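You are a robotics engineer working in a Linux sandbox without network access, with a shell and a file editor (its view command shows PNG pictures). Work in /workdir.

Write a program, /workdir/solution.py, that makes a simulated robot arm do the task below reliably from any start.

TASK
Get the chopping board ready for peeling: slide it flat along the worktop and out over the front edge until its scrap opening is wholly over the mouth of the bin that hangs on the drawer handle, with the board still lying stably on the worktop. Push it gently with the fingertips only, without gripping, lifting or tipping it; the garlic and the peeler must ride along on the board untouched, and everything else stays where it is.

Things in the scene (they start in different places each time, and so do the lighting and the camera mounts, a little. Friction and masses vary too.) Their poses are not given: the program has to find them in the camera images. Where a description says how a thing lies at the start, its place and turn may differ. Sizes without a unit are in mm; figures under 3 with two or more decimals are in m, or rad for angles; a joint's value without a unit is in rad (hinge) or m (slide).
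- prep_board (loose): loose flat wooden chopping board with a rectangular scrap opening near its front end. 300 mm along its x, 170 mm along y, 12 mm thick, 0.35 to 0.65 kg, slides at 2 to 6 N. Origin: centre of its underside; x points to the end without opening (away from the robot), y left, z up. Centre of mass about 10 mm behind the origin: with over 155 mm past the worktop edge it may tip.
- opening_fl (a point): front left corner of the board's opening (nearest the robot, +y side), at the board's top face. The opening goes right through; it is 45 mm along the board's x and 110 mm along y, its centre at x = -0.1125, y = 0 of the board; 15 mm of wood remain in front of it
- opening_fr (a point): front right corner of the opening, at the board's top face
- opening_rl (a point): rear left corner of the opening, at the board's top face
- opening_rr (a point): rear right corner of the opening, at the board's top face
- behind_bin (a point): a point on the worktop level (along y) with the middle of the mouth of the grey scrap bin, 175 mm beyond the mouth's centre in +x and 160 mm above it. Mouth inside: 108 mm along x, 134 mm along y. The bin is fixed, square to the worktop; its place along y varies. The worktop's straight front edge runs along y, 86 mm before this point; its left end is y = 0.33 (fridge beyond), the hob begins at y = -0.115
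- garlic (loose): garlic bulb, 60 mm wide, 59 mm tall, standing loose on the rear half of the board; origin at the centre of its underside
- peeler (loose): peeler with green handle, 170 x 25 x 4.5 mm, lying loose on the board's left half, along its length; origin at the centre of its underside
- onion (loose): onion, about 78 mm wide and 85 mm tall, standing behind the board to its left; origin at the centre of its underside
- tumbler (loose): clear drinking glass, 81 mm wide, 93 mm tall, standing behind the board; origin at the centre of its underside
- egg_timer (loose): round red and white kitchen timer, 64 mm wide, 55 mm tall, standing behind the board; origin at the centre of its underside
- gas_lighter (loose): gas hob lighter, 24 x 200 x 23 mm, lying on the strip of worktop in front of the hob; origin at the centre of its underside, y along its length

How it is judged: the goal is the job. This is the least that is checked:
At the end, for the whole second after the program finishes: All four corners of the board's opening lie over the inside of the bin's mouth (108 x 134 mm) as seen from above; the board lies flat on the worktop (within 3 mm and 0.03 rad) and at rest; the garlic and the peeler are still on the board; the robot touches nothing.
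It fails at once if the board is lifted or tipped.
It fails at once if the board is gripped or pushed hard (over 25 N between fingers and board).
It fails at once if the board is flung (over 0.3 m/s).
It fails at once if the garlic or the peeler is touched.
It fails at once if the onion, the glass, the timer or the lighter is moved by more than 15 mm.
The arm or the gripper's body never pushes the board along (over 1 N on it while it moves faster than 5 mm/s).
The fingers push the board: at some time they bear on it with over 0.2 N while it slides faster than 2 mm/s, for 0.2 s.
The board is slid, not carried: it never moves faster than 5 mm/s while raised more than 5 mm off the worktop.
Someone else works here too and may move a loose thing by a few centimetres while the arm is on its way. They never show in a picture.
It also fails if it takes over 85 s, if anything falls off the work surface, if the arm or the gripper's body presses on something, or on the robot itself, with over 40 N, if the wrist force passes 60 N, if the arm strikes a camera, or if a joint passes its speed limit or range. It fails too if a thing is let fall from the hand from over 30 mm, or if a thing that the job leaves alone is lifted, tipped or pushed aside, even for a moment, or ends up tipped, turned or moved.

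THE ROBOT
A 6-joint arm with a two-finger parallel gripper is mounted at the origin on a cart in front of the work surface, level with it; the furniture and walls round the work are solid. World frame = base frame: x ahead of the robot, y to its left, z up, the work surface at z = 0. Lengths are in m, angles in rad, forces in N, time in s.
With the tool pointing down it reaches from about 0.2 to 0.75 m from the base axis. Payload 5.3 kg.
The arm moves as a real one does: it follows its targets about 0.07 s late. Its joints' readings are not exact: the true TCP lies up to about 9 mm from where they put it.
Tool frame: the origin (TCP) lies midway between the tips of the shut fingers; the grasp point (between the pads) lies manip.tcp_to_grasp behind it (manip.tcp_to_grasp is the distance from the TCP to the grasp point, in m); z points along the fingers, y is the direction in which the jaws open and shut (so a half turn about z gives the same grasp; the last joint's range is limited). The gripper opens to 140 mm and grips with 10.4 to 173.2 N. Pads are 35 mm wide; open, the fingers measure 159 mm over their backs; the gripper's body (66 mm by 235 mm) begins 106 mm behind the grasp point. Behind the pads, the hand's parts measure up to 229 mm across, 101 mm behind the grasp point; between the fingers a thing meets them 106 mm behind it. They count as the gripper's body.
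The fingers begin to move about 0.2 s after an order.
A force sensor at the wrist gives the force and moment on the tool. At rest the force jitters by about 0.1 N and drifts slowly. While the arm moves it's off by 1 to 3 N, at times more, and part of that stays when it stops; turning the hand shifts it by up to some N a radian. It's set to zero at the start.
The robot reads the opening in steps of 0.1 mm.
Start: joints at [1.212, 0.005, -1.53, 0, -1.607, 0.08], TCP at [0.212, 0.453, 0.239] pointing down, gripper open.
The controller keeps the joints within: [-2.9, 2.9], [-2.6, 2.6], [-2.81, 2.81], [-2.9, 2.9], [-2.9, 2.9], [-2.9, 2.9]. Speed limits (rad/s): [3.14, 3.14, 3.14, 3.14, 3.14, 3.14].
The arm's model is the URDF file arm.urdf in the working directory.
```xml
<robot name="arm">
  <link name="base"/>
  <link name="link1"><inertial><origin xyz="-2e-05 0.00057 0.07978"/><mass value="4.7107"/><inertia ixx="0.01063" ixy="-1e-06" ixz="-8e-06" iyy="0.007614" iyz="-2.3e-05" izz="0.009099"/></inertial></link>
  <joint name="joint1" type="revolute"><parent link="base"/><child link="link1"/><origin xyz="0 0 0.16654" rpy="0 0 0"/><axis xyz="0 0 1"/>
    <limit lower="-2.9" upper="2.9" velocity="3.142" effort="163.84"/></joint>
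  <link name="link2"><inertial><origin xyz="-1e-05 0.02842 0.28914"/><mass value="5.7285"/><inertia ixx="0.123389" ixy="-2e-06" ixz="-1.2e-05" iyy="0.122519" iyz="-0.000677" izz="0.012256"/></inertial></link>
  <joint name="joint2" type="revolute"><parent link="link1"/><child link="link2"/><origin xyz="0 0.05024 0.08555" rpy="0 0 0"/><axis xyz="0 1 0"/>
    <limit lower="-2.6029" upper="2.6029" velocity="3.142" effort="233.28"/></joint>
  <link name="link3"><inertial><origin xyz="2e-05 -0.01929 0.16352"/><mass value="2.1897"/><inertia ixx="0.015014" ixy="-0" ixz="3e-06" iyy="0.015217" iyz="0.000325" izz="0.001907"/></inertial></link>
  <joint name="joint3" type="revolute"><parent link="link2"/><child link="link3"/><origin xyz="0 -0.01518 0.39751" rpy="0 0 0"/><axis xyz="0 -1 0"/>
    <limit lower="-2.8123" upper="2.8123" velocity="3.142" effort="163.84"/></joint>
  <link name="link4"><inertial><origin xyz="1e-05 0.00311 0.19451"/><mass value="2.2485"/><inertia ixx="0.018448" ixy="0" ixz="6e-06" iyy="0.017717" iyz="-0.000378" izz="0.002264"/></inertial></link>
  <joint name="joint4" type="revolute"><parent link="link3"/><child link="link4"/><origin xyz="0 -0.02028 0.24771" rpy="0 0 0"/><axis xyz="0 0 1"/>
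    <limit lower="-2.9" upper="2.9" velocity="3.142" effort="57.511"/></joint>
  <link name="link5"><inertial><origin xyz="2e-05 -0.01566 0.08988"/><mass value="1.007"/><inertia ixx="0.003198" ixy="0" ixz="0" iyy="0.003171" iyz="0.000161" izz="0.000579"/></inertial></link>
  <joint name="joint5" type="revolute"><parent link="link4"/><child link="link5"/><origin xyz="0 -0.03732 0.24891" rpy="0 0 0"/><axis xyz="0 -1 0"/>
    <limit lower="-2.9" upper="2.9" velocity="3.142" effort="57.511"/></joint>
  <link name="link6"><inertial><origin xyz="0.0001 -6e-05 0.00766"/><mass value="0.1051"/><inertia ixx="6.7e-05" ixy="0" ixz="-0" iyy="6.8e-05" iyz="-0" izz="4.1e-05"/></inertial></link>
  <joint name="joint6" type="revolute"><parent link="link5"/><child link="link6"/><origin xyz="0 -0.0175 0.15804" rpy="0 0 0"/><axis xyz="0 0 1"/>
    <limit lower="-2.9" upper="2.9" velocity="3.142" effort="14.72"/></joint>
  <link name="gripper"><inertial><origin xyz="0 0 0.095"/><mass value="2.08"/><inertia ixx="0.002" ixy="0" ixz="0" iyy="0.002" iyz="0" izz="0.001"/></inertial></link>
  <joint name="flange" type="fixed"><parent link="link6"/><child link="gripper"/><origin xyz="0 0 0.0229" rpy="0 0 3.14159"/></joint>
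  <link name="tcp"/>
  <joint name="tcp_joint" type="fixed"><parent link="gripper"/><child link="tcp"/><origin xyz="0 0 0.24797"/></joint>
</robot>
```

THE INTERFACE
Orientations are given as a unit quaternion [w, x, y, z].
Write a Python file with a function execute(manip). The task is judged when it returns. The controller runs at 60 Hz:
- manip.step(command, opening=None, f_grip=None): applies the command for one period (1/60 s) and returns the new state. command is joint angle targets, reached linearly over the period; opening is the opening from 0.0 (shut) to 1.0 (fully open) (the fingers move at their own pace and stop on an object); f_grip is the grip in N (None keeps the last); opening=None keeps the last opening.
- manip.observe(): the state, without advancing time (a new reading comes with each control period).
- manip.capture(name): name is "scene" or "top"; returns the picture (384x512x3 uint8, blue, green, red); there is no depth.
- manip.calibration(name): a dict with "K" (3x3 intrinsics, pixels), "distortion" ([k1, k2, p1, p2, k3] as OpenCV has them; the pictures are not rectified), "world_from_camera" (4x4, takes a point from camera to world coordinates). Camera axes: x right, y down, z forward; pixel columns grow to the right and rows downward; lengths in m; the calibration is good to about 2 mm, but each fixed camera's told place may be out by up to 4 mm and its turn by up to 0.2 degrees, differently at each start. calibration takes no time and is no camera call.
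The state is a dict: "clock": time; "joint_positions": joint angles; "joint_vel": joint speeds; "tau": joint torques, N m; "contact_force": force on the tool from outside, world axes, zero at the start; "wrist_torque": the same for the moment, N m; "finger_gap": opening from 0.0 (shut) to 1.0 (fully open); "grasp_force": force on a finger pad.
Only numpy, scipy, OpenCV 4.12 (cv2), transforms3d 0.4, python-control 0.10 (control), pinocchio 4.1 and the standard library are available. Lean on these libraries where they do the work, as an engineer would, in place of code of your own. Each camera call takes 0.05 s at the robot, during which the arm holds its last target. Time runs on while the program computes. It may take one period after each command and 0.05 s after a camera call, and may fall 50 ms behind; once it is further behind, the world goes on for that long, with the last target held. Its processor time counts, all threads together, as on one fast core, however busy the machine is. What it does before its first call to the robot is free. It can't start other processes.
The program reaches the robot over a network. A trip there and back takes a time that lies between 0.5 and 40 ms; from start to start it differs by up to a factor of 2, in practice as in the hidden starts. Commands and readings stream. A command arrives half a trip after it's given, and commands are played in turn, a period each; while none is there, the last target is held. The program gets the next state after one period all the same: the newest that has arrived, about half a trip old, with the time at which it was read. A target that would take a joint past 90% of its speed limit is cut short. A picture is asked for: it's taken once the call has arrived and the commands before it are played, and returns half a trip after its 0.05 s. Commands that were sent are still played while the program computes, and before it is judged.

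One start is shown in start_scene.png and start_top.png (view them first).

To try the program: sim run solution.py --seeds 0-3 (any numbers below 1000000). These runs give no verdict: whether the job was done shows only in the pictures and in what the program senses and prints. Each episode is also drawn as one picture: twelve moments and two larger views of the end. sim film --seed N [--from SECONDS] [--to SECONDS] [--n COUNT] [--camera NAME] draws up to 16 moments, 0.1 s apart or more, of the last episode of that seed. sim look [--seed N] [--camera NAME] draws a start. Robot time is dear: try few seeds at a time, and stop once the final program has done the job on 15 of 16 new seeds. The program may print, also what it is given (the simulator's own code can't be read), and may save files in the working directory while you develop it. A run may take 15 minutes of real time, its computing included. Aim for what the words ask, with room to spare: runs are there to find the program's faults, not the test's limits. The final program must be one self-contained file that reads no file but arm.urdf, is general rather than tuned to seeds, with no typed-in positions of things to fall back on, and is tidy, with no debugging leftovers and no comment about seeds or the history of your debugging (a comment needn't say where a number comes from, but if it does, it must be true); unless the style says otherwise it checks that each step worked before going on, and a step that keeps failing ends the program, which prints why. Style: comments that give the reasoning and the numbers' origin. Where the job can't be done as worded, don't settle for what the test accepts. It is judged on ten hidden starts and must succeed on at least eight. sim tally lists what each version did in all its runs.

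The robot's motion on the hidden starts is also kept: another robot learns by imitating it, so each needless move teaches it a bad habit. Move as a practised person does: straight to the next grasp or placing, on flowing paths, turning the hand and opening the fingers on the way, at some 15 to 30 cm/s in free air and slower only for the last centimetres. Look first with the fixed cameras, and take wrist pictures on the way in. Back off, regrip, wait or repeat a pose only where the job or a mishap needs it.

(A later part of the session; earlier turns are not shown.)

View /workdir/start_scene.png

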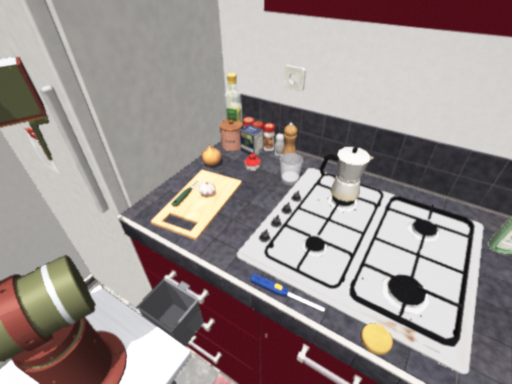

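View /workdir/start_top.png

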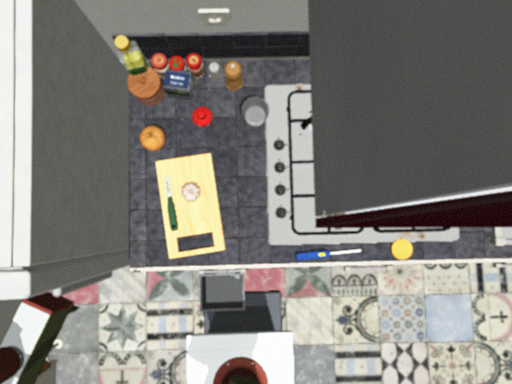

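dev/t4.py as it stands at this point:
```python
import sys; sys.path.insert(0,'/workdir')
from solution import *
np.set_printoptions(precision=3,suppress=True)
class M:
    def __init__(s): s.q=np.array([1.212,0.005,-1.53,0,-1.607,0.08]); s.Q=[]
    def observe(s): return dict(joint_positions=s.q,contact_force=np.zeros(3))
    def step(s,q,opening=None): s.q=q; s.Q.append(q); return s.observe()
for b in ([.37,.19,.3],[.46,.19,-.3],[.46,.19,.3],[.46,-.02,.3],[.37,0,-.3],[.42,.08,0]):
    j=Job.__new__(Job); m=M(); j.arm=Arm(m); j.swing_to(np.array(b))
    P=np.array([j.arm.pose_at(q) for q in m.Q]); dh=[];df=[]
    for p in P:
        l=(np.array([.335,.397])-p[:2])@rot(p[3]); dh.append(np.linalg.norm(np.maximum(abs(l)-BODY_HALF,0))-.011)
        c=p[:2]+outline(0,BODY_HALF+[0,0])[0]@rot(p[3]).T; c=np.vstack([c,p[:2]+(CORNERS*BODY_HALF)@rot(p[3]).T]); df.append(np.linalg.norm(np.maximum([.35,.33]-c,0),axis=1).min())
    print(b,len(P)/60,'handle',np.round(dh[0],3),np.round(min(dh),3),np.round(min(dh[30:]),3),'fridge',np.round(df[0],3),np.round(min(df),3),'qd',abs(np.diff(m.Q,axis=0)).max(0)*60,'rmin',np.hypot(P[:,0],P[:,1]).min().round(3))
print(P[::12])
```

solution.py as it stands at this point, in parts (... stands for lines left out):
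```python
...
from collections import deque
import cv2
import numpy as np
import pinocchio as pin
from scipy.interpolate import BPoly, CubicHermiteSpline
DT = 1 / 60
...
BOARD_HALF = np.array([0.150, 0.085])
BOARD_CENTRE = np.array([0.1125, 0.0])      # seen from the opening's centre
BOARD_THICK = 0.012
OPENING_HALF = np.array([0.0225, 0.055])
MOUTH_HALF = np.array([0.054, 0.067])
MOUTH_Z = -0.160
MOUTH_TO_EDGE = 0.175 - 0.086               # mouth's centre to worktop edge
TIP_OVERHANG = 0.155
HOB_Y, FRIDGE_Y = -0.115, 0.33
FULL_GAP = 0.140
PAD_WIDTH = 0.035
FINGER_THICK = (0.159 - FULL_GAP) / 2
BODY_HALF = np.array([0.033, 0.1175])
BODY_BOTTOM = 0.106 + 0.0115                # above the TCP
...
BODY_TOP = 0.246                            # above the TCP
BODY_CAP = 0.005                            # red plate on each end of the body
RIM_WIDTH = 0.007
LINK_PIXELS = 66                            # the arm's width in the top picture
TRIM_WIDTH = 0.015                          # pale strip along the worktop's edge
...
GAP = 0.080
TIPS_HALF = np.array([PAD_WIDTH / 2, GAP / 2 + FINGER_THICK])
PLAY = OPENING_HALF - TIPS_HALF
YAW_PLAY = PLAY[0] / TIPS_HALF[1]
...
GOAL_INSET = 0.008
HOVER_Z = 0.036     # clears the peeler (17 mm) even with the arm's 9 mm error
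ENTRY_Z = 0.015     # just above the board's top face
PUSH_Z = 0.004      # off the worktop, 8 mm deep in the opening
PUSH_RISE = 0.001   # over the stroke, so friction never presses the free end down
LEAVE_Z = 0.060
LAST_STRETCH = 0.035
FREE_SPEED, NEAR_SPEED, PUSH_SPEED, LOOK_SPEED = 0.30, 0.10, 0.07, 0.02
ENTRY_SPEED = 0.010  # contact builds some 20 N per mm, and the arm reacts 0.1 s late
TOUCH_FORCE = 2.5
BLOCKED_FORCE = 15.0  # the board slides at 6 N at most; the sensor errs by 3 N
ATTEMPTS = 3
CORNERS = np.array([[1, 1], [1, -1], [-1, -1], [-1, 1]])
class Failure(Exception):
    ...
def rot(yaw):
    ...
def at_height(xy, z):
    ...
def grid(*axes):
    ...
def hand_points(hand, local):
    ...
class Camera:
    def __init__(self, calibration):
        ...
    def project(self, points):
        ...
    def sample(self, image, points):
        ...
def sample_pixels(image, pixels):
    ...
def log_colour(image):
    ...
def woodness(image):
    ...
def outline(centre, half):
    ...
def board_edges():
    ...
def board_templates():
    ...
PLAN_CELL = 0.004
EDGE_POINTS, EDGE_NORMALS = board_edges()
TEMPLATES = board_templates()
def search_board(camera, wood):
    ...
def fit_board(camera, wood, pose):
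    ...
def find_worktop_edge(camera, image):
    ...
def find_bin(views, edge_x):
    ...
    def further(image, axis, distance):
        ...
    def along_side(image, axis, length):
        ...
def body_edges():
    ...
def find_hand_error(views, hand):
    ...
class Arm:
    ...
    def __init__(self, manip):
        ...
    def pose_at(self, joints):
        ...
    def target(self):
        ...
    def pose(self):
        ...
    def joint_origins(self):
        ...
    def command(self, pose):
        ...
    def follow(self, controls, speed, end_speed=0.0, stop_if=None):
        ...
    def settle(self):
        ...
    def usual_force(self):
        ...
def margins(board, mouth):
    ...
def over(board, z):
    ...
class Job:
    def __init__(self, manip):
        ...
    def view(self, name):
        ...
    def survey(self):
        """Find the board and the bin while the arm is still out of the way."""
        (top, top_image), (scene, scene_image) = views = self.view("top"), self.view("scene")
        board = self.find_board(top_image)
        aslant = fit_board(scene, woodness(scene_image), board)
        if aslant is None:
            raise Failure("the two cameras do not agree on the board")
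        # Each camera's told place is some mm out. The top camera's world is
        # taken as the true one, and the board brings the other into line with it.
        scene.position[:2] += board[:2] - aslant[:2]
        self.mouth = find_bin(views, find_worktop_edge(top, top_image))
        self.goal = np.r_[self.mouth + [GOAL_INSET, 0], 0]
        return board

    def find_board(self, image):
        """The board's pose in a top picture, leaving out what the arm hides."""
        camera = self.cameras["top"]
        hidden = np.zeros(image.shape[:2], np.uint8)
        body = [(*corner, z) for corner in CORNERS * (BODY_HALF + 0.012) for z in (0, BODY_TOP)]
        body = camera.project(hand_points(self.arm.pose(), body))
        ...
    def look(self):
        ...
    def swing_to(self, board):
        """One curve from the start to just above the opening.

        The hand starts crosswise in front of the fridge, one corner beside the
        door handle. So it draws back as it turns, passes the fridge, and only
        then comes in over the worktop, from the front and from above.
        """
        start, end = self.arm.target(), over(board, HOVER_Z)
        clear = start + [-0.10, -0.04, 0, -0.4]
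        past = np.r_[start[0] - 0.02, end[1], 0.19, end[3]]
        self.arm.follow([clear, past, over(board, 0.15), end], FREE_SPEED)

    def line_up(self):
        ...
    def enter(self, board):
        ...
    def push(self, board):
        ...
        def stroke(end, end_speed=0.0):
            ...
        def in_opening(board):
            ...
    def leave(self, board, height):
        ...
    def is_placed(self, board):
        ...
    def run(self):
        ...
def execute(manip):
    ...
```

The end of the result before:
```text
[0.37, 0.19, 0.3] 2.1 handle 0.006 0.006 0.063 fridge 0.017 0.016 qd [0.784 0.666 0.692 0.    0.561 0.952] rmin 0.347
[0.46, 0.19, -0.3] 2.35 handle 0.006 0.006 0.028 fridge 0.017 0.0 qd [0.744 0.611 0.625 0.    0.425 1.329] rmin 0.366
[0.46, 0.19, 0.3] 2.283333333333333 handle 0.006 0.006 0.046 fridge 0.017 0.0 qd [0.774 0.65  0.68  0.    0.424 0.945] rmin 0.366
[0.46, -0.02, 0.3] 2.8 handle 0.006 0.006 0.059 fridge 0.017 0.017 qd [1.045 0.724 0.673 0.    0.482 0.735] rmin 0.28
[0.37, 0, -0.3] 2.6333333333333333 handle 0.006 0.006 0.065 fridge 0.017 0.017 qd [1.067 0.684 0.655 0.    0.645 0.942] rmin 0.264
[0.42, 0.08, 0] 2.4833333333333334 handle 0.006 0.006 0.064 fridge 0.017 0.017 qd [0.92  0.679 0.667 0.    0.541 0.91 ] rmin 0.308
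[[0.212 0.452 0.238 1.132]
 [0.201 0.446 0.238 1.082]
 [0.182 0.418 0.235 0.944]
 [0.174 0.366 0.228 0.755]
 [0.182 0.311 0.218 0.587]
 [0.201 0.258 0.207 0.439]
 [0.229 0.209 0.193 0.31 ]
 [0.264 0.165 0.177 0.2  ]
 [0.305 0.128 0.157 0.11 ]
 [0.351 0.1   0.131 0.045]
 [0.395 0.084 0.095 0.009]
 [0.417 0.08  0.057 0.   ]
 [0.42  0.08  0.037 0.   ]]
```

```bash
cd /workdir; python - <<'E'
s=open('solution.py').read()
s=s.replace('''        past = np.r_[start[0] - 0.02, end[1], 0.19, end[3]]
        self.arm.follow([clear, past, over(board, 0.15), end], FREE_SPEED)
''','''        lane = min(end[1], FRIDGE_Y - BODY_HALF[1] - 0.08)
        past = np.r_[start[0] - 0.02, lane, 0.20, end[3]]
        inwards = np.r_[end[0] - 0.08, lane, 0.15, end[3]]
        self.arm.follow([clear, past, inwards, over(board, 0.10), end], FREE_SPEED)
''')
open('solution.py','w').write(s)
E
python dev/t4.py | head -6
cat > dev/wrap.py <<'E'

import pickle, time
class Spy:
    def __init__(s,m): s.m=m; s.log=[]; s.pics=[]; s.phase='start'; s.ph=[]
    def observe(s): return s.m.observe()
    def calibration(s,n): return s.m.calibration(n)
    def capture(s,n):
        im=s.m.capture(n); s.pics.append((n,s.phase,im,s.m.observe())); return im
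    def step(s,q,opening=None):
        st=s.m.step(q,opening=opening); s.ph.append(s.phase)
        s.log.append(np.r_[st['clock'],q,st['joint_positions'],st['contact_force'],st['wrist_torque'],st['grasp_force'],st['finger_gap']]); return st
_execute=execute
def execute(manip):
    np.set_printoptions(precision=1,suppress=True,linewidth=200)
    spy=Spy(manip); J=[]
    def wrap(name):
        f=getattr(Job,name)
        def g(self,*a):
            if not J: J.append(self)
            if name!='find_board': spy.phase=name
            t0=manip.observe()['clock']; n=len(spy.log)
            r=f(self,*a)
            if name=='find_board':
                h=self.arm.pose()
                if spy.phase!='survey': print('   look %.2f'%t0,'board-goal',(r-self.goal)*1e3,'rel',np.r_[(r[:2]-h[:2])@rot(h[3]),r[2]-h[3]]*1e3,'z %.1f'%(h[2]*1e3))
            elif name=='survey': print('survey board-goal',(r-self.goal)*1e3,'mouth',self.mouth*1e3)
            else:
                L=np.array(spy.log[n:]); f0=spy.log[max(n-1,0)][13:19]
                d=abs(L[:,13:19]-f0).max(0)
                print(name,'%.2f-%.2f'%(t0,manip.observe()['clock']),'F',d[:3],'Tz %.2f'%d[5],'grasp %.1f'%L[:,19].max(),('err',self.arm.error*1e3) if name=='line_up' else '')
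            if name=='enter' and TOUCH:
                spy.phase='touch'; arm=self.arm; arm.settle(); arm.settle(); p=arm.target(); fr=arm.usual_force()[2]
                arm.follow([p-[0,0,0.01,0]],0.005,stop_if=lambda: arm.forces[-1][2]-fr>1.5); z=arm.pose()[2]; print('TOUCH z %.1f'%(z*1e3)); spy.touch=z-arm.error[2]
                arm.follow([p],0.05); arm.settle(); arm.settle()
            return r
        setattr(Job,name,g)
    for n in ('survey','swing_to','line_up','enter','push','leave','find_board'): wrap(n)
    _execute(spy)
    spy.capture('scene')
    cal={c+'_cal':manip.calibration(c) for c in ('top','scene')}
    n='%05d'%int(abs(cal['top_cal']['world_from_camera'][0,3])*1e7%1e5); print('id',n)
    pickle.dump(dict(log=np.array(spy.log),ph=spy.ph,pics=spy.pics,touch=getattr(spy,'touch',None),mouth=getattr(J[0],'mouth',None),err=J[0].arm.error,**cal),open('dev/r_%s.pkl'%n,'wb'))
E
(cat solution.py dev/wrap.py; echo TOUCH=True) > dev/run2.py; sim run dev/run2.py --seeds 6-9
```

```text
[0.37, 0.19, 0.3] 2.2 handle 0.006 0.006 0.063 fridge 0.017 0.017 qd [0.874 0.712 0.686 0.    0.593 0.846] rmin 0.312
[0.46, 0.19, -0.3] 2.466666666666667 handle 0.006 0.006 0.064 fridge 0.017 0.017 qd [0.81  0.717 0.629 0.    0.424 1.172] rmin 0.336
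[0.46, 0.19, 0.3] 2.3833333333333333 handle 0.006 0.006 0.063 fridge 0.017 0.017 qd [0.848 0.722 0.676 0.    0.426 0.837] rmin 0.336
[0.46, -0.02, 0.3] 2.816666666666667 handle 0.006 0.006 0.06 fridge 0.017 0.017 qd [1.077 0.752 0.668 0.    0.48  0.762] rmin 0.272
[0.37, 0, -0.3] 2.6666666666666665 handle 0.006 0.006 0.064 fridge 0.017 0.017 qd [1.113 0.725 0.649 0.    0.656 0.937] rmin 0.251
[0.42, 0.08, 0] 2.5166666666666666 handle 0.006 0.006 0.063 fridge 0.017 0.017 qd [0.941 0.695 0.658 0.    0.538 0.899] rmin 0.298
seed 6: ran (11.95 s, 0.11 s of it while the program computed)
  peaks (forces smoothed over 0.04 s; joint_speed as a share of its limit): {'wrist_N': 4.87, 'joint_speed': 0.32}
  printed:
    survey board-goal [190.4 -65.5 -34.3] mouth [253. 100.]
    swing_to 0.22-2.90 F [3.8 3.2 2. ] Tz 0.07 grasp 0.0 
       look 3.08 board-goal [190.6 -65.6 -33.6] rel [1.2 1.5 0.2] z 34.6
    line_up 2.90-3.08 F [0.2 0.1 0.7] Tz 0.01 grasp 0.0 ('err', array([-1.5, -2.3, -2.8,  0. ]))
    enter 3.08-4.76 F [0.5 0.7 1.5] Tz 0.03 grasp 0.0 
    TOUCH z 1.9
       look 8.47 board-goal [ 33.3 -15.1 -31.3] rel [  4.9  -4.  -25.8] z 4.9
       look 9.38 board-goal [ -2.   -0.2 -48.7] rel [  2.9  -4.3 -49. ] z 5.0
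    push 5.71-9.38 F [6.2 3.3 7.8] Tz 0.12 grasp 2.3 
    leave 9.38-10.47 F [2.3 1.5 2.3] Tz 0.05 grasp 0.5 
       look 10.60 board-goal [ -1.9  -0.2 -48.6] rel [0.2 0.  0.3] z 60.0
    Done: the opening is 11 mm inside the bin's mouth, and the board 31 mm short of tipping.
    id 88639
seed 7: ran (4.01 s, 0.06 s of it while the program computed)
  peaks (forces smoothed over 0.04 s; joint_speed as a share of its limit): {'wrist_N': 1.89, 'joint_speed': 0.32}
  printed:
    survey board-goal [136.7 106.8 -14.7] mouth [255.  52.]
    swing_to 0.17-2.48 F [2.9 3.7 3.4] Tz 0.03 grasp 0.0 
    Giving up: the board is not to be seen
    id 64516
seed 8: ran (11.97 s, 0.06 s of it while the program computed)
  peaks (forces smoothed over 0.04 s; joint_speed as a share of its limit): {'wrist_N': 5.19, 'joint_speed': 0.3}
  printed:
    survey board-goal [185.9  51.1  -3.7] mouth [251.  27.]
    swing_to 0.17-2.73 F [3.  3.3 2.2] Tz 0.05 grasp 0.0 
       look 2.91 board-goal [186.   50.8  -2.3] rel [2.7 0.3 0.9] z 33.0
    line_up 2.73-2.91 F [0.8 0.4 0.9] Tz 0.01 grasp 0.0 ('err', array([-3. , -1.3, -4.2,  0. ]))
    enter 2.91-4.58 F [0.8 0.7 1.3] Tz 0.02 grasp 0.0 
    TOUCH z 0.4
       look 8.54 board-goal [33.5 11.3 -6.3] rel [ 4.5  2.2 -6.4] z 4.9
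       look 9.43 board-goal [-1.8 -0.   4.9] rel [2.7 2.  4.7] z 5.1
    push 5.91-9.43 F [3.9 1.4 5.8] Tz 0.18 grasp 2.1 
    leave 9.43-10.50 F [1.5 1.  2.7] Tz 0.04 grasp 0.7 
       look 10.62 board-goal [-2.1 -0.   4.1] rel [-0.3 -0.1 -1.3] z 60.0
    Done: the opening is 12 mm inside the bin's mouth, and the board 34 mm short of tipping.
    id 91154
seed 9: ran (4.48 s, 0.06 s of it while the program computed)
  peaks (forces smoothed over 0.04 s; joint_speed as a share of its limit): {'wrist_N': 1.99, 'joint_speed': 0.34}
  printed:
    survey board-goal [176.8 -97.2 106.8] mouth [259.  90.]
    swing_to 0.17-2.93 F [3.1 3.  2.5] Tz 0.04 grasp 0.0 
    Giving up: the board is not to be seen
    id 65347
seed 6 drawn, picture: /workdir/pics/film_24_6.png
seed 7 drawn, picture: /workdir/pics/film_24_7.png
seed 8 drawn, picture: /workdir/pics/film_24_8.png
seed 9 drawn, picture: /workdir/pics/film_24_9.png
4 run
```

```bash
cd /workdir; cat > dev/v2.py <<'E'
import sys; sys.path.insert(0,'/workdir')
from solution import *
import pickle
np.set_printoptions(precision=2,suppress=True,linewidth=200)
class M:
    q=np.zeros(6)
    def __init__(s,D=None): s.D=D
    def observe(s): return dict(joint_positions=s.q,contact_force=np.zeros(3))
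    def calibration(s,n): return s.D[n+'_cal']
arm=Arm(M())
def ld(n): return pickle.load(open('/workdir/dev/r_%s.pkl'%n,'rb'))
def trace(n,phs=('push','leave'),k=6):
    D=ld(n); L=D['log']; I=[i for i,p in enumerate(D['ph']) if p in phs]; f0=L[I[0]-10:I[0],13:19].mean(0)
    for i in I[::k]: print(D['ph'][i],'%.2f'%L[i,0],(arm.pose_at(L[i,1:7])+D['err'])*1e3,(arm.pose_at(L[i,7:13])+D['err'])*1e3,L[i,13:19]-f0,L[i,19:])
if __name__=='__main__':
    trace(88639); trace(91154,k=9)
    L=[]
    for n in (64516,65347,88639,91154):
        D=ld(n); im=[p for p in D['pics'] if p[0]=='top'][1 if n<70000 else 2]
        m=M(D); m.q=im[3]['joint_positions']; j=Job(m)
        import solution
        o=solution.search_board
        def sb(c,w):
            r=o(c,w); print(r*1e3); x=im[2].copy(); x[np.isnan(w)]//=2
            for p in c.project(at_height(EDGE_POINTS@rot(r[2]).T+r[:2],.012)): x[int(p[1]),int(p[0])]=(255,0,0)
            L.append(cv2.resize(x[110:330,110:310],None,fx=2.5,fy=2.5,interpolation=0)); return r
        solution.search_board=sb
        try: j.find_board(im[2])
        except Failure as e: print(e)
        solution.search_board=o
    cv2.imwrite('dev/m.png',np.hstack(L))
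E
python dev/v2.py
```

View /workdir/dev/m.png

View /workdir/pics/film_24_6.png

```text
push 5.72 [451.59  34.41   4.   -33.64] [451.48  34.48   1.87 -33.59] [ 0.04  0.1  -0.    0.    0.    0.  ] [2.25 0.57]
push 5.83 [450.32  34.84   4.01 -33.42] [451.49  34.5    1.87 -33.51] [ 0.23 -1.13 -0.07 -0.25 -0.05 -0.01] [2.29 0.57]
push 5.92 [447.17  35.9    4.02 -32.88] [450.78  35.32   2.29 -33.95] [ 2.14  0.13 -4.4  -0.18 -0.37 -0.05] [0.   0.57]
push 6.03 [442.12  37.59   4.05 -32.01] [446.54  36.66   2.75 -32.91] [ 3.06 -0.39 -6.32 -0.13 -0.69  0.  ] [0.56 0.57]
push 6.12 [435.6   39.77   4.08 -30.89] [440.37  38.59   3.21 -32.14] [ 2.85 -0.5  -5.79 -0.33 -0.67 -0.1 ] [0.62 0.57]
push 6.22 [428.98  42.     4.12 -29.75] [433.09  40.76   3.61 -30.73] [ 2.51 -0.24 -5.45 -0.32 -0.63 -0.09] [0.6  0.57]
push 6.33 [422.36  44.22   4.15 -28.61] [426.38  43.04   3.97 -29.41] [ 2.89  0.05 -6.09 -0.3  -0.64 -0.1 ] [0.61 0.57]
push 6.42 [415.73  46.44   4.18 -27.47] [419.69  45.28   4.18 -28.17] [ 2.82  0.27 -5.87 -0.32 -0.64 -0.1 ] [0.6  0.57]
push 6.53 [409.11  48.66   4.22 -26.33] [413.03  47.51   4.29 -27.  ] [ 2.41 -0.34 -6.3  -0.32 -0.64 -0.1 ] [0.6  0.57]
push 6.62 [402.48  50.88   4.25 -25.19] [406.35  49.72   4.32 -25.85] [ 2.66 -0.92 -6.29 -0.31 -0.64 -0.09] [0.6  0.57]
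push 6.72 [395.86  53.1    4.29 -24.06] [399.69  51.92   4.35 -24.74] [ 3.23  0.29 -6.05 -0.32 -0.65 -0.09] [0.6  0.57]
push 6.83 [389.24  55.32   4.32 -22.92] [393.04  54.13   4.36 -23.61] [ 3.13 -0.39 -5.66 -0.33 -0.63 -0.09] [0.6  0.57]
push 6.92 [382.61  57.54   4.35 -21.78] [386.41  56.34   4.39 -22.48] [ 3.06 -0.37 -5.49 -0.31 -0.64 -0.09] [0.6  0.57]
push 7.03 [375.99  59.76   4.39 -20.64] [379.76  58.56   4.4  -21.35] [ 2.48 -0.16 -5.77 -0.32 -0.63 -0.1 ] [0.6  0.57]
push 7.12 [369.37  61.99   4.42 -19.5 ] [373.16  60.78   4.45 -20.2 ] [ 2.87 -0.26 -5.58 -0.33 -0.65 -0.09] [0.6  0.57]
push 7.22 [362.74  64.21   4.45 -18.36] [366.52  63.     4.47 -19.06] [ 2.9  -0.21 -6.23 -0.31 -0.64 -0.1 ] [0.6  0.57]
push 7.33 [356.12  66.43   4.49 -17.22] [359.88  65.22   4.49 -17.9 ] [ 2.85  0.03 -5.62 -0.31 -0.64 -0.09] [0.59 0.57]
push 7.42 [349.5   68.65   4.52 -16.08] [353.25  67.43   4.52 -16.79] [ 3.14  0.31 -5.77 -0.3  -0.65 -0.1 ] [0.59 0.57]
push 7.53 [342.87  70.87   4.56 -14.94] [346.63  69.65   4.56 -15.65] [ 2.89 -0.66 -6.39 -0.32 -0.65 -0.07] [0.6  0.57]
push 7.62 [336.25  73.09   4.59 -13.8 ] [340.01  71.87   4.59 -14.51] [ 3.25 -0.24 -6.23 -0.31 -0.64 -0.09] [0.6  0.57]
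push 7.72 [329.62  75.31   4.62 -12.66] [333.39  74.1    4.63 -13.36] [ 2.98 -0.24 -5.56 -0.31 -0.63 -0.09] [0.59 0.57]
push 7.83 [323.    77.53   4.66 -11.52] [326.76  76.33   4.66 -12.2 ] [ 2.86 -0.16 -6.11 -0.29 -0.64 -0.09] [0.6  0.57]
push 7.92 [316.38  79.75   4.69 -10.38] [320.15  78.54   4.71 -11.1 ] [ 3.28 -0.48 -5.9  -0.31 -0.64 -0.09] [0.6  0.57]
push 8.03 [309.75  81.97   4.73  -9.25] [313.52  80.77   4.74  -9.92] [ 2.83 -0.41 -6.16 -0.31 -0.64 -0.09] [0.61 0.57]
push 8.12 [303.13  84.2    4.76  -8.11] [306.9   82.99   4.77  -8.8 ] [ 2.67 -0.47 -5.79 -0.31 -0.64 -0.09] [0.61 0.57]
push 8.22 [296.75  86.34   4.79  -7.01] [300.28  85.2    4.8   -7.68] [ 2.96  0.07 -5.95 -0.29 -0.61 -0.09] [0.58 0.57]
push 8.32 [292.02  87.92   4.82  -6.2 ] [294.46  87.12   4.83  -6.52] [ 2.32 -0.09 -5.56 -0.27 -0.57 -0.09] [0.56 0.57]
push 8.43 [289.18  88.87   4.83  -5.71] [290.56  88.48   4.88  -5.74] [ 2.38  0.49 -5.75 -0.29 -0.58 -0.09] [0.56 0.57]
push 8.57 [286.46  90.12   4.84  -5.24] [288.22  89.51   4.9   -5.55] [ 3.52 -0.23 -5.92 -0.35 -0.74 -0.1 ] [0.67 0.57]
push 8.68 [281.92  92.2    4.87  -4.45] [284.82  90.99   4.88  -5.34] [ 3.73 -0.55 -5.77 -0.32 -0.73 -0.1 ] [0.7  0.57]
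push 8.78 [275.78  95.     4.9   -3.39] [279.44  93.34   4.86  -4.52] [ 3.46 -0.53 -5.19 -0.33 -0.7  -0.1 ] [0.66 0.57]
push 8.88 [269.42  97.91   4.93  -2.29] [272.98  96.18   4.85  -3.2 ] [ 2.82 -0.42 -5.66 -0.31 -0.63 -0.09] [0.6  0.57]
push 8.97 [263.46 100.64   4.96  -1.26] [266.64  99.12   4.91  -1.91] [ 2.76  0.19 -5.96 -0.28 -0.6  -0.08] [0.58 0.57]
push 9.07 [259.21 102.58   4.98  -0.53] [261.35 101.59   4.98  -0.68] [ 2.78 -0.16 -5.77 -0.28 -0.56 -0.09] [0.56 0.57]
push 9.18 [256.78 103.69   5.    -0.11] [257.9  103.26   5.04   0.06] [ 2.36 -0.34 -5.95 -0.28 -0.57 -0.09] [0.55 0.57]
push 9.28 [256.14 103.98   5.    -0.  ] [256.27 104.02   5.05   0.33] [ 2.59 -0.44 -5.94 -0.29 -0.57 -0.08] [0.55 0.57]
leave 9.43 [256.24 103.84   5.    -1.65] [256.09 104.12   5.06   0.15] [ 2.86 -0.72 -5.83 -0.33 -0.58 -0.06] [0.5  0.57]
leave 9.53 [257.01 102.74   5.   -14.65] [256.07 104.13   5.05  -3.64] [ 1.58  0.22 -4.85 -0.11 -0.29 -0.02] [0.   0.57]
leave 9.62 [258.48 100.62   5.75 -39.56] [256.61 102.84   5.05 -20.23] [ 1.49  0.3  -4.67 -0.12 -0.29 -0.04] [0.   0.57]
leave 9.72 [258.95  99.96  11.62 -47.33] [255.32  99.66   5.36 -39.77] [ 0.56 -0.49 -6.98 -0.24 -0.22 -0.07] [0.   0.57]
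leave 9.82 [259.01  99.87  19.73 -48.42] [255.02  98.56  11.43 -45.27] [ 1.31 -0.23 -5.29 -0.16 -0.29 -0.05] [0.   0.57]
leave 9.93 [259.02  99.85  29.58 -48.67] [256.54  99.02  21.49 -47.07] [ 0.86  0.61 -4.69 -0.12 -0.32 -0.06] [0.   0.57]
leave 10.03 [259.03  99.84  39.43 -48.71] [257.74  99.45  32.57 -47.96] [ 1.7   0.01 -4.65 -0.13 -0.31 -0.05] [0.   0.57]
leave 10.12 [259.03  99.84  47.55 -48.72] [258.5   99.73  42.55 -48.46] [ 1.91  0.15 -3.8  -0.15 -0.29 -0.05] [0.   0.57]
leave 10.22 [259.03  99.84  53.64 -48.72] [258.84  99.85  50.19 -48.72] [ 1.44 -0.22 -3.87 -0.14 -0.3  -0.06] [0.   0.57]
leave 10.32 [259.03  99.84  57.7  -48.72] [258.95  99.86  55.54 -48.84] [ 1.25  0.02 -4.68 -0.14 -0.28 -0.05] [0.   0.57]
leave 10.43 [259.03  99.84  59.74 -48.72] [258.98  99.87  58.78 -48.87] [ 1.28  0.   -4.52 -0.14 -0.29 -0.05] [0.   0.57]
leave 10.53 [259.03  99.84  60.   -48.72] [258.98  99.86  59.97 -48.89] [ 1.64  0.24 -4.5  -0.15 -0.3  -0.03] [0.   0.57]
push 5.92 [444.97  77.83   4.    -2.33] [444.36  77.67   0.44  -2.56] [ 2.01  0.41 -0.19  0.12 -0.53 -0.07] [1.78 0.57]
push 6.08 [442.29  77.12   4.01  -2.3 ] [442.86  77.27   1.68  -2.53] [-2.06 -0.88 -4.84 -0.29  0.45  0.06] [0.   0.57]
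push 6.22 [435.25  75.24   4.05  -2.21] [440.67  76.67   4.63  -2.32] [ 0.24 -0.13 -4.71 -0.13  0.02  0.11] [0.57 0.57]
push 6.38 [425.19  72.56   4.1   -2.09] [430.82  74.03   4.65  -2.25] [ 1.08  0.6  -4.99 -0.1  -0.09  0.12] [0.74 0.57]
push 6.53 [415.03  69.86   4.16  -1.96] [419.43  70.96   4.51  -2.28] [-0.35 -0.38 -4.63 -0.19  0.12  0.09] [0.5  0.57]
push 6.67 [404.86  67.15   4.21  -1.84] [408.98  68.16   4.43  -2.28] [-0.44  0.19 -4.3  -0.17  0.13  0.09] [0.49 0.57]
push 6.83 [394.7   64.45   4.26  -1.72] [398.65  65.38   4.36  -2.29] [-0.38 -0.05 -4.77 -0.17  0.14  0.09] [0.45 0.57]
push 6.97 [384.54  61.74   4.32  -1.59] [388.41  62.62   4.32  -2.29] [-0.4  -0.12 -4.65 -0.17  0.14  0.06] [0.45 0.57]
push 7.12 [374.38  59.04   4.37  -1.47] [378.26  59.89   4.38  -2.29] [-0.47 -0.   -4.84 -0.18  0.14  0.09] [0.45 0.57]
push 7.28 [364.21  56.33   4.42  -1.34] [368.11  57.16   4.44  -2.29] [-0.1  -0.33 -5.37 -0.16  0.15  0.08] [0.45 0.57]
push 7.42 [354.05  53.63   4.48  -1.22] [357.95  54.43   4.49  -2.29] [-0.79 -0.22 -4.72 -0.18  0.14  0.08] [0.45 0.57]
push 7.58 [343.89  50.92   4.53  -1.1 ] [347.78  51.7    4.54  -2.28] [-0.41  0.32 -4.6  -0.18  0.14  0.08] [0.44 0.57]
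push 7.72 [333.72  48.22   4.58  -0.97] [337.64  48.97   4.6   -1.74] [-0.73  0.29 -4.96 -0.18  0.15  0.08] [0.44 0.57]
push 7.88 [323.56  45.51   4.64  -0.85] [327.48  46.23   4.66  -1.73] [-0.28 -0.01 -4.71 -0.17  0.14  0.08] [0.44 0.57]
push 8.03 [313.4   42.81   4.69  -0.72] [317.32  43.5    4.71  -1.73] [-0.4   0.14 -4.8  -0.17  0.15  0.08] [0.44 0.57]
push 8.18 [303.24  40.1    4.74  -0.6 ] [307.12  40.96   4.75  -1.12] [-0.89 -0.49 -4.64 -0.18  0.15  0.08] [0.45 0.57]
push 8.32 [293.74  37.58   4.79  -0.48] [297.03  38.47   4.8   -0.37] [-0.42 -0.22 -4.8  -0.2   0.19  0.07] [0.41 0.57]
push 8.47 [288.17  36.1    4.82  -0.42] [289.77  36.62   4.86  -0.05] [-0.74  0.06 -4.93 -0.2   0.21  0.08] [0.4  0.57]
push 8.68 [283.62  34.59   4.85  -0.36] [285.99  35.61   4.92   0.03] [ 0.5   0.26 -4.95 -0.14  0.05  0.09] [0.5  0.57]
push 8.82 [274.98  31.7    4.89  -0.25] [278.65  33.61   4.85   1.11] [ 0.12  0.15 -4.87 -0.17  0.06  0.07] [0.51 0.57]
push 8.97 [265.06  28.38   4.94  -0.13] [268.59  30.77   4.87   3.46] [ 0.13 -0.07 -4.98 -0.15  0.16  0.09] [0.43 0.57]
push 9.12 [257.73  25.92   4.98  -0.04] [259.87  27.55   4.98   2.74] [-0.54 -0.97 -4.54 -0.19  0.22  0.08] [0.4  0.57]
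push 9.28 [254.64  24.88   5.    -0.  ] [255.32  25.58   5.07   1.31] [-1.11  0.19 -4.71 -0.19  0.21  0.09] [0.4  0.57]
leave 9.48 [254.73  25.01   5.     0.37] [254.55  24.99   5.08   0.11] [-0.77  0.37 -4.23 -0.15  0.2   0.07] [0.34 0.57]
leave 9.63 [256.91  26.75   6.65   4.38] [254.21  24.89   4.7    0.15] [-0.6   0.12 -3.3  -0.23  0.14  0.1 ] [0.59 0.57]
leave 9.78 [257.19  26.97  15.01   4.88] [254.42  25.04   8.84   0.47] [-1.17 -0.6  -3.98 -0.29  0.38  0.07] [0.   0.57]
leave 9.93 [257.22  27.    27.93   4.94] [254.92  25.68  20.12   2.34] [-1.24  0.14 -4.46 -0.27  0.39  0.06] [0.   0.57]
leave 10.08 [257.22  27.    42.38   4.95] [256.25  26.48  35.95   4.09] [-1.67 -0.32 -3.44 -0.27  0.39  0.06] [0.   0.57]
leave 10.23 [257.22  27.    52.77   4.95] [257.01  26.95  48.97   5.01] [-1.19 -0.49 -3.54 -0.27  0.4   0.07] [0.   0.57]
leave 10.38 [257.22  27.    58.61   4.95] [257.17  27.07  56.82   5.37] [-1.4  -0.17 -3.71 -0.26  0.39  0.05] [0.   0.57]
leave 10.53 [257.22  27.    60.     4.95] [257.2   27.1   59.91   5.44] [-1.34 -0.33 -3.82 -0.26  0.4   0.04] [0.   0.57]
[415.5 153.   -0. ]
[476.31  -8.47 120.  ]
the board is not to be seen
[299.5  81.   -0. ]
[299.5  37.   -0. ]
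```

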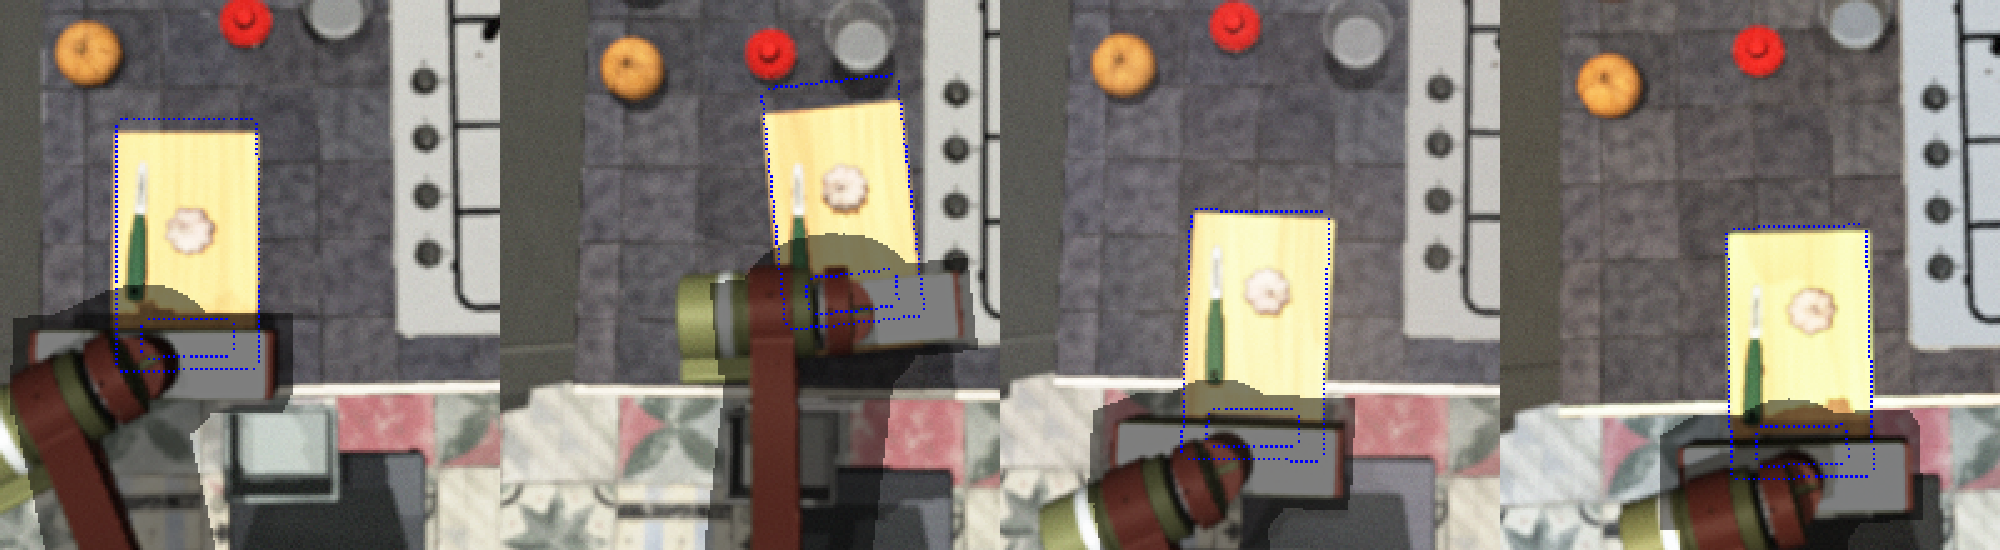

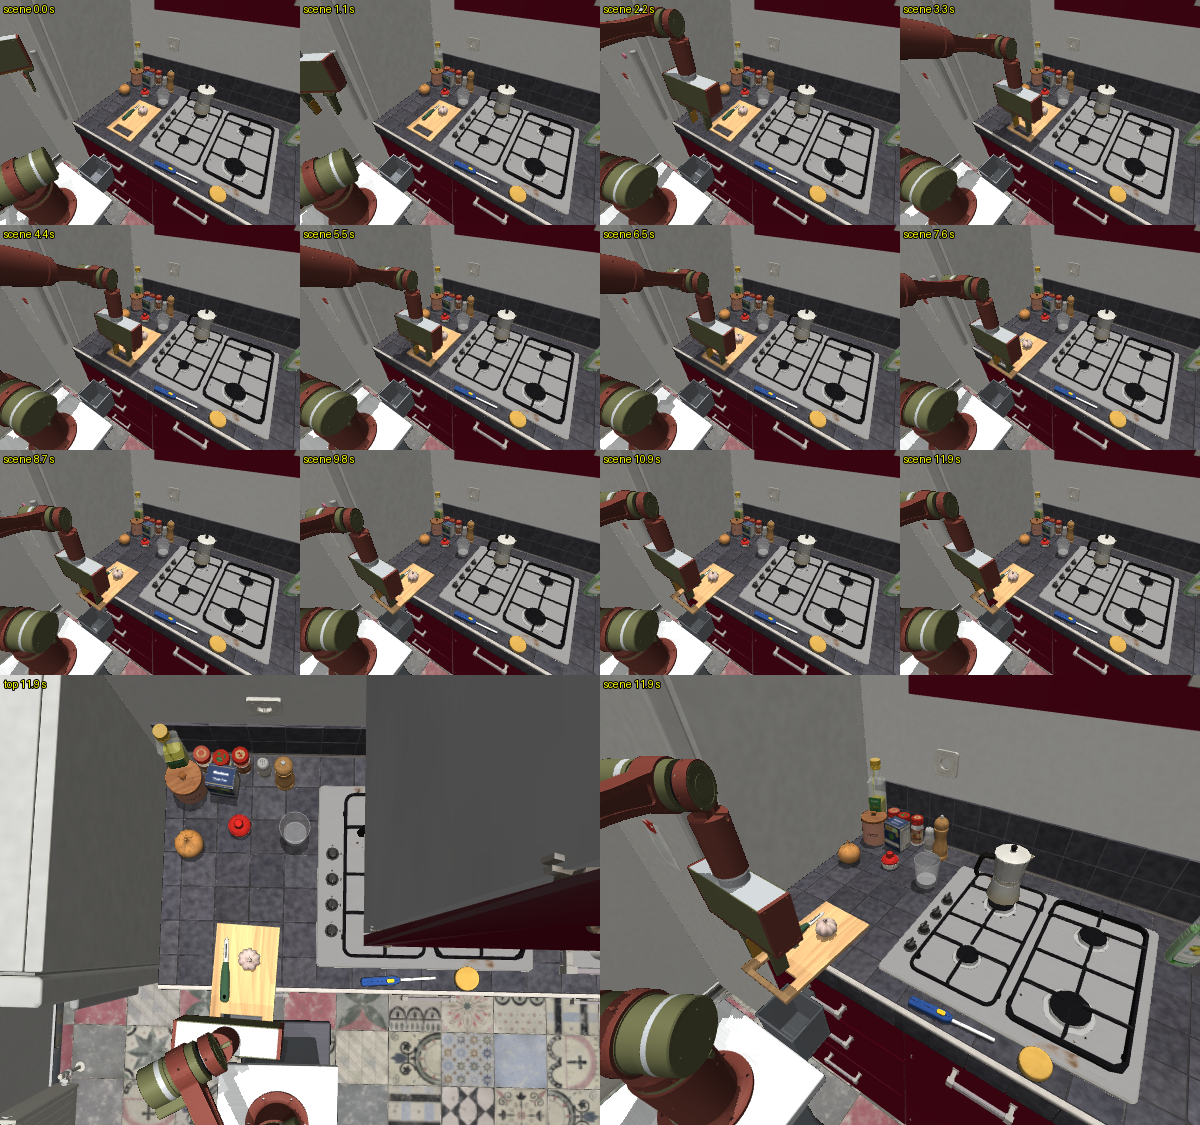

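```bash
cd /workdir; cat > dev/v3.py <<'E'
from v2 import *
for n in (88639,91154):
    D=ld(n); L=D['log']; ph=np.array(D['ph'])
    I=np.where(ph=='leave')[0]; 
    for i in range(I[0]-3,I[0]+36,2): print('%.2f'%L[i,0],(L[i,1:7]-L[I[0]-3,1:7])*1e3,(L[i,7:13]-L[I[0]-3,1:7])*1e3)
    print(L[I[0],1:7])
I=np.where(ph=='touch')[0]
for i in range(I[-1]-30,I[-1]+20,2): print('%.2f'%L[i,0],(L[i,1:7]-L[I[-1]-30,1:7])*1e3,(L[i,7:13]-L[I[-1]-30,1:7])*1e3)
E
PYTHONPATH=dev python dev/v3.py
```

```text
Traceback (most recent call last):
  File "/workdir/dev/v3.py", line 1, in <module>
    from v2 import *
  File "/workdir/dev/v2.py", line 2, in <module>
    from solution import *
  File "/workdir/solution.py", line 13, in <module>
    import cv2
ModuleNotFoundError: No module named 'cv2'
```

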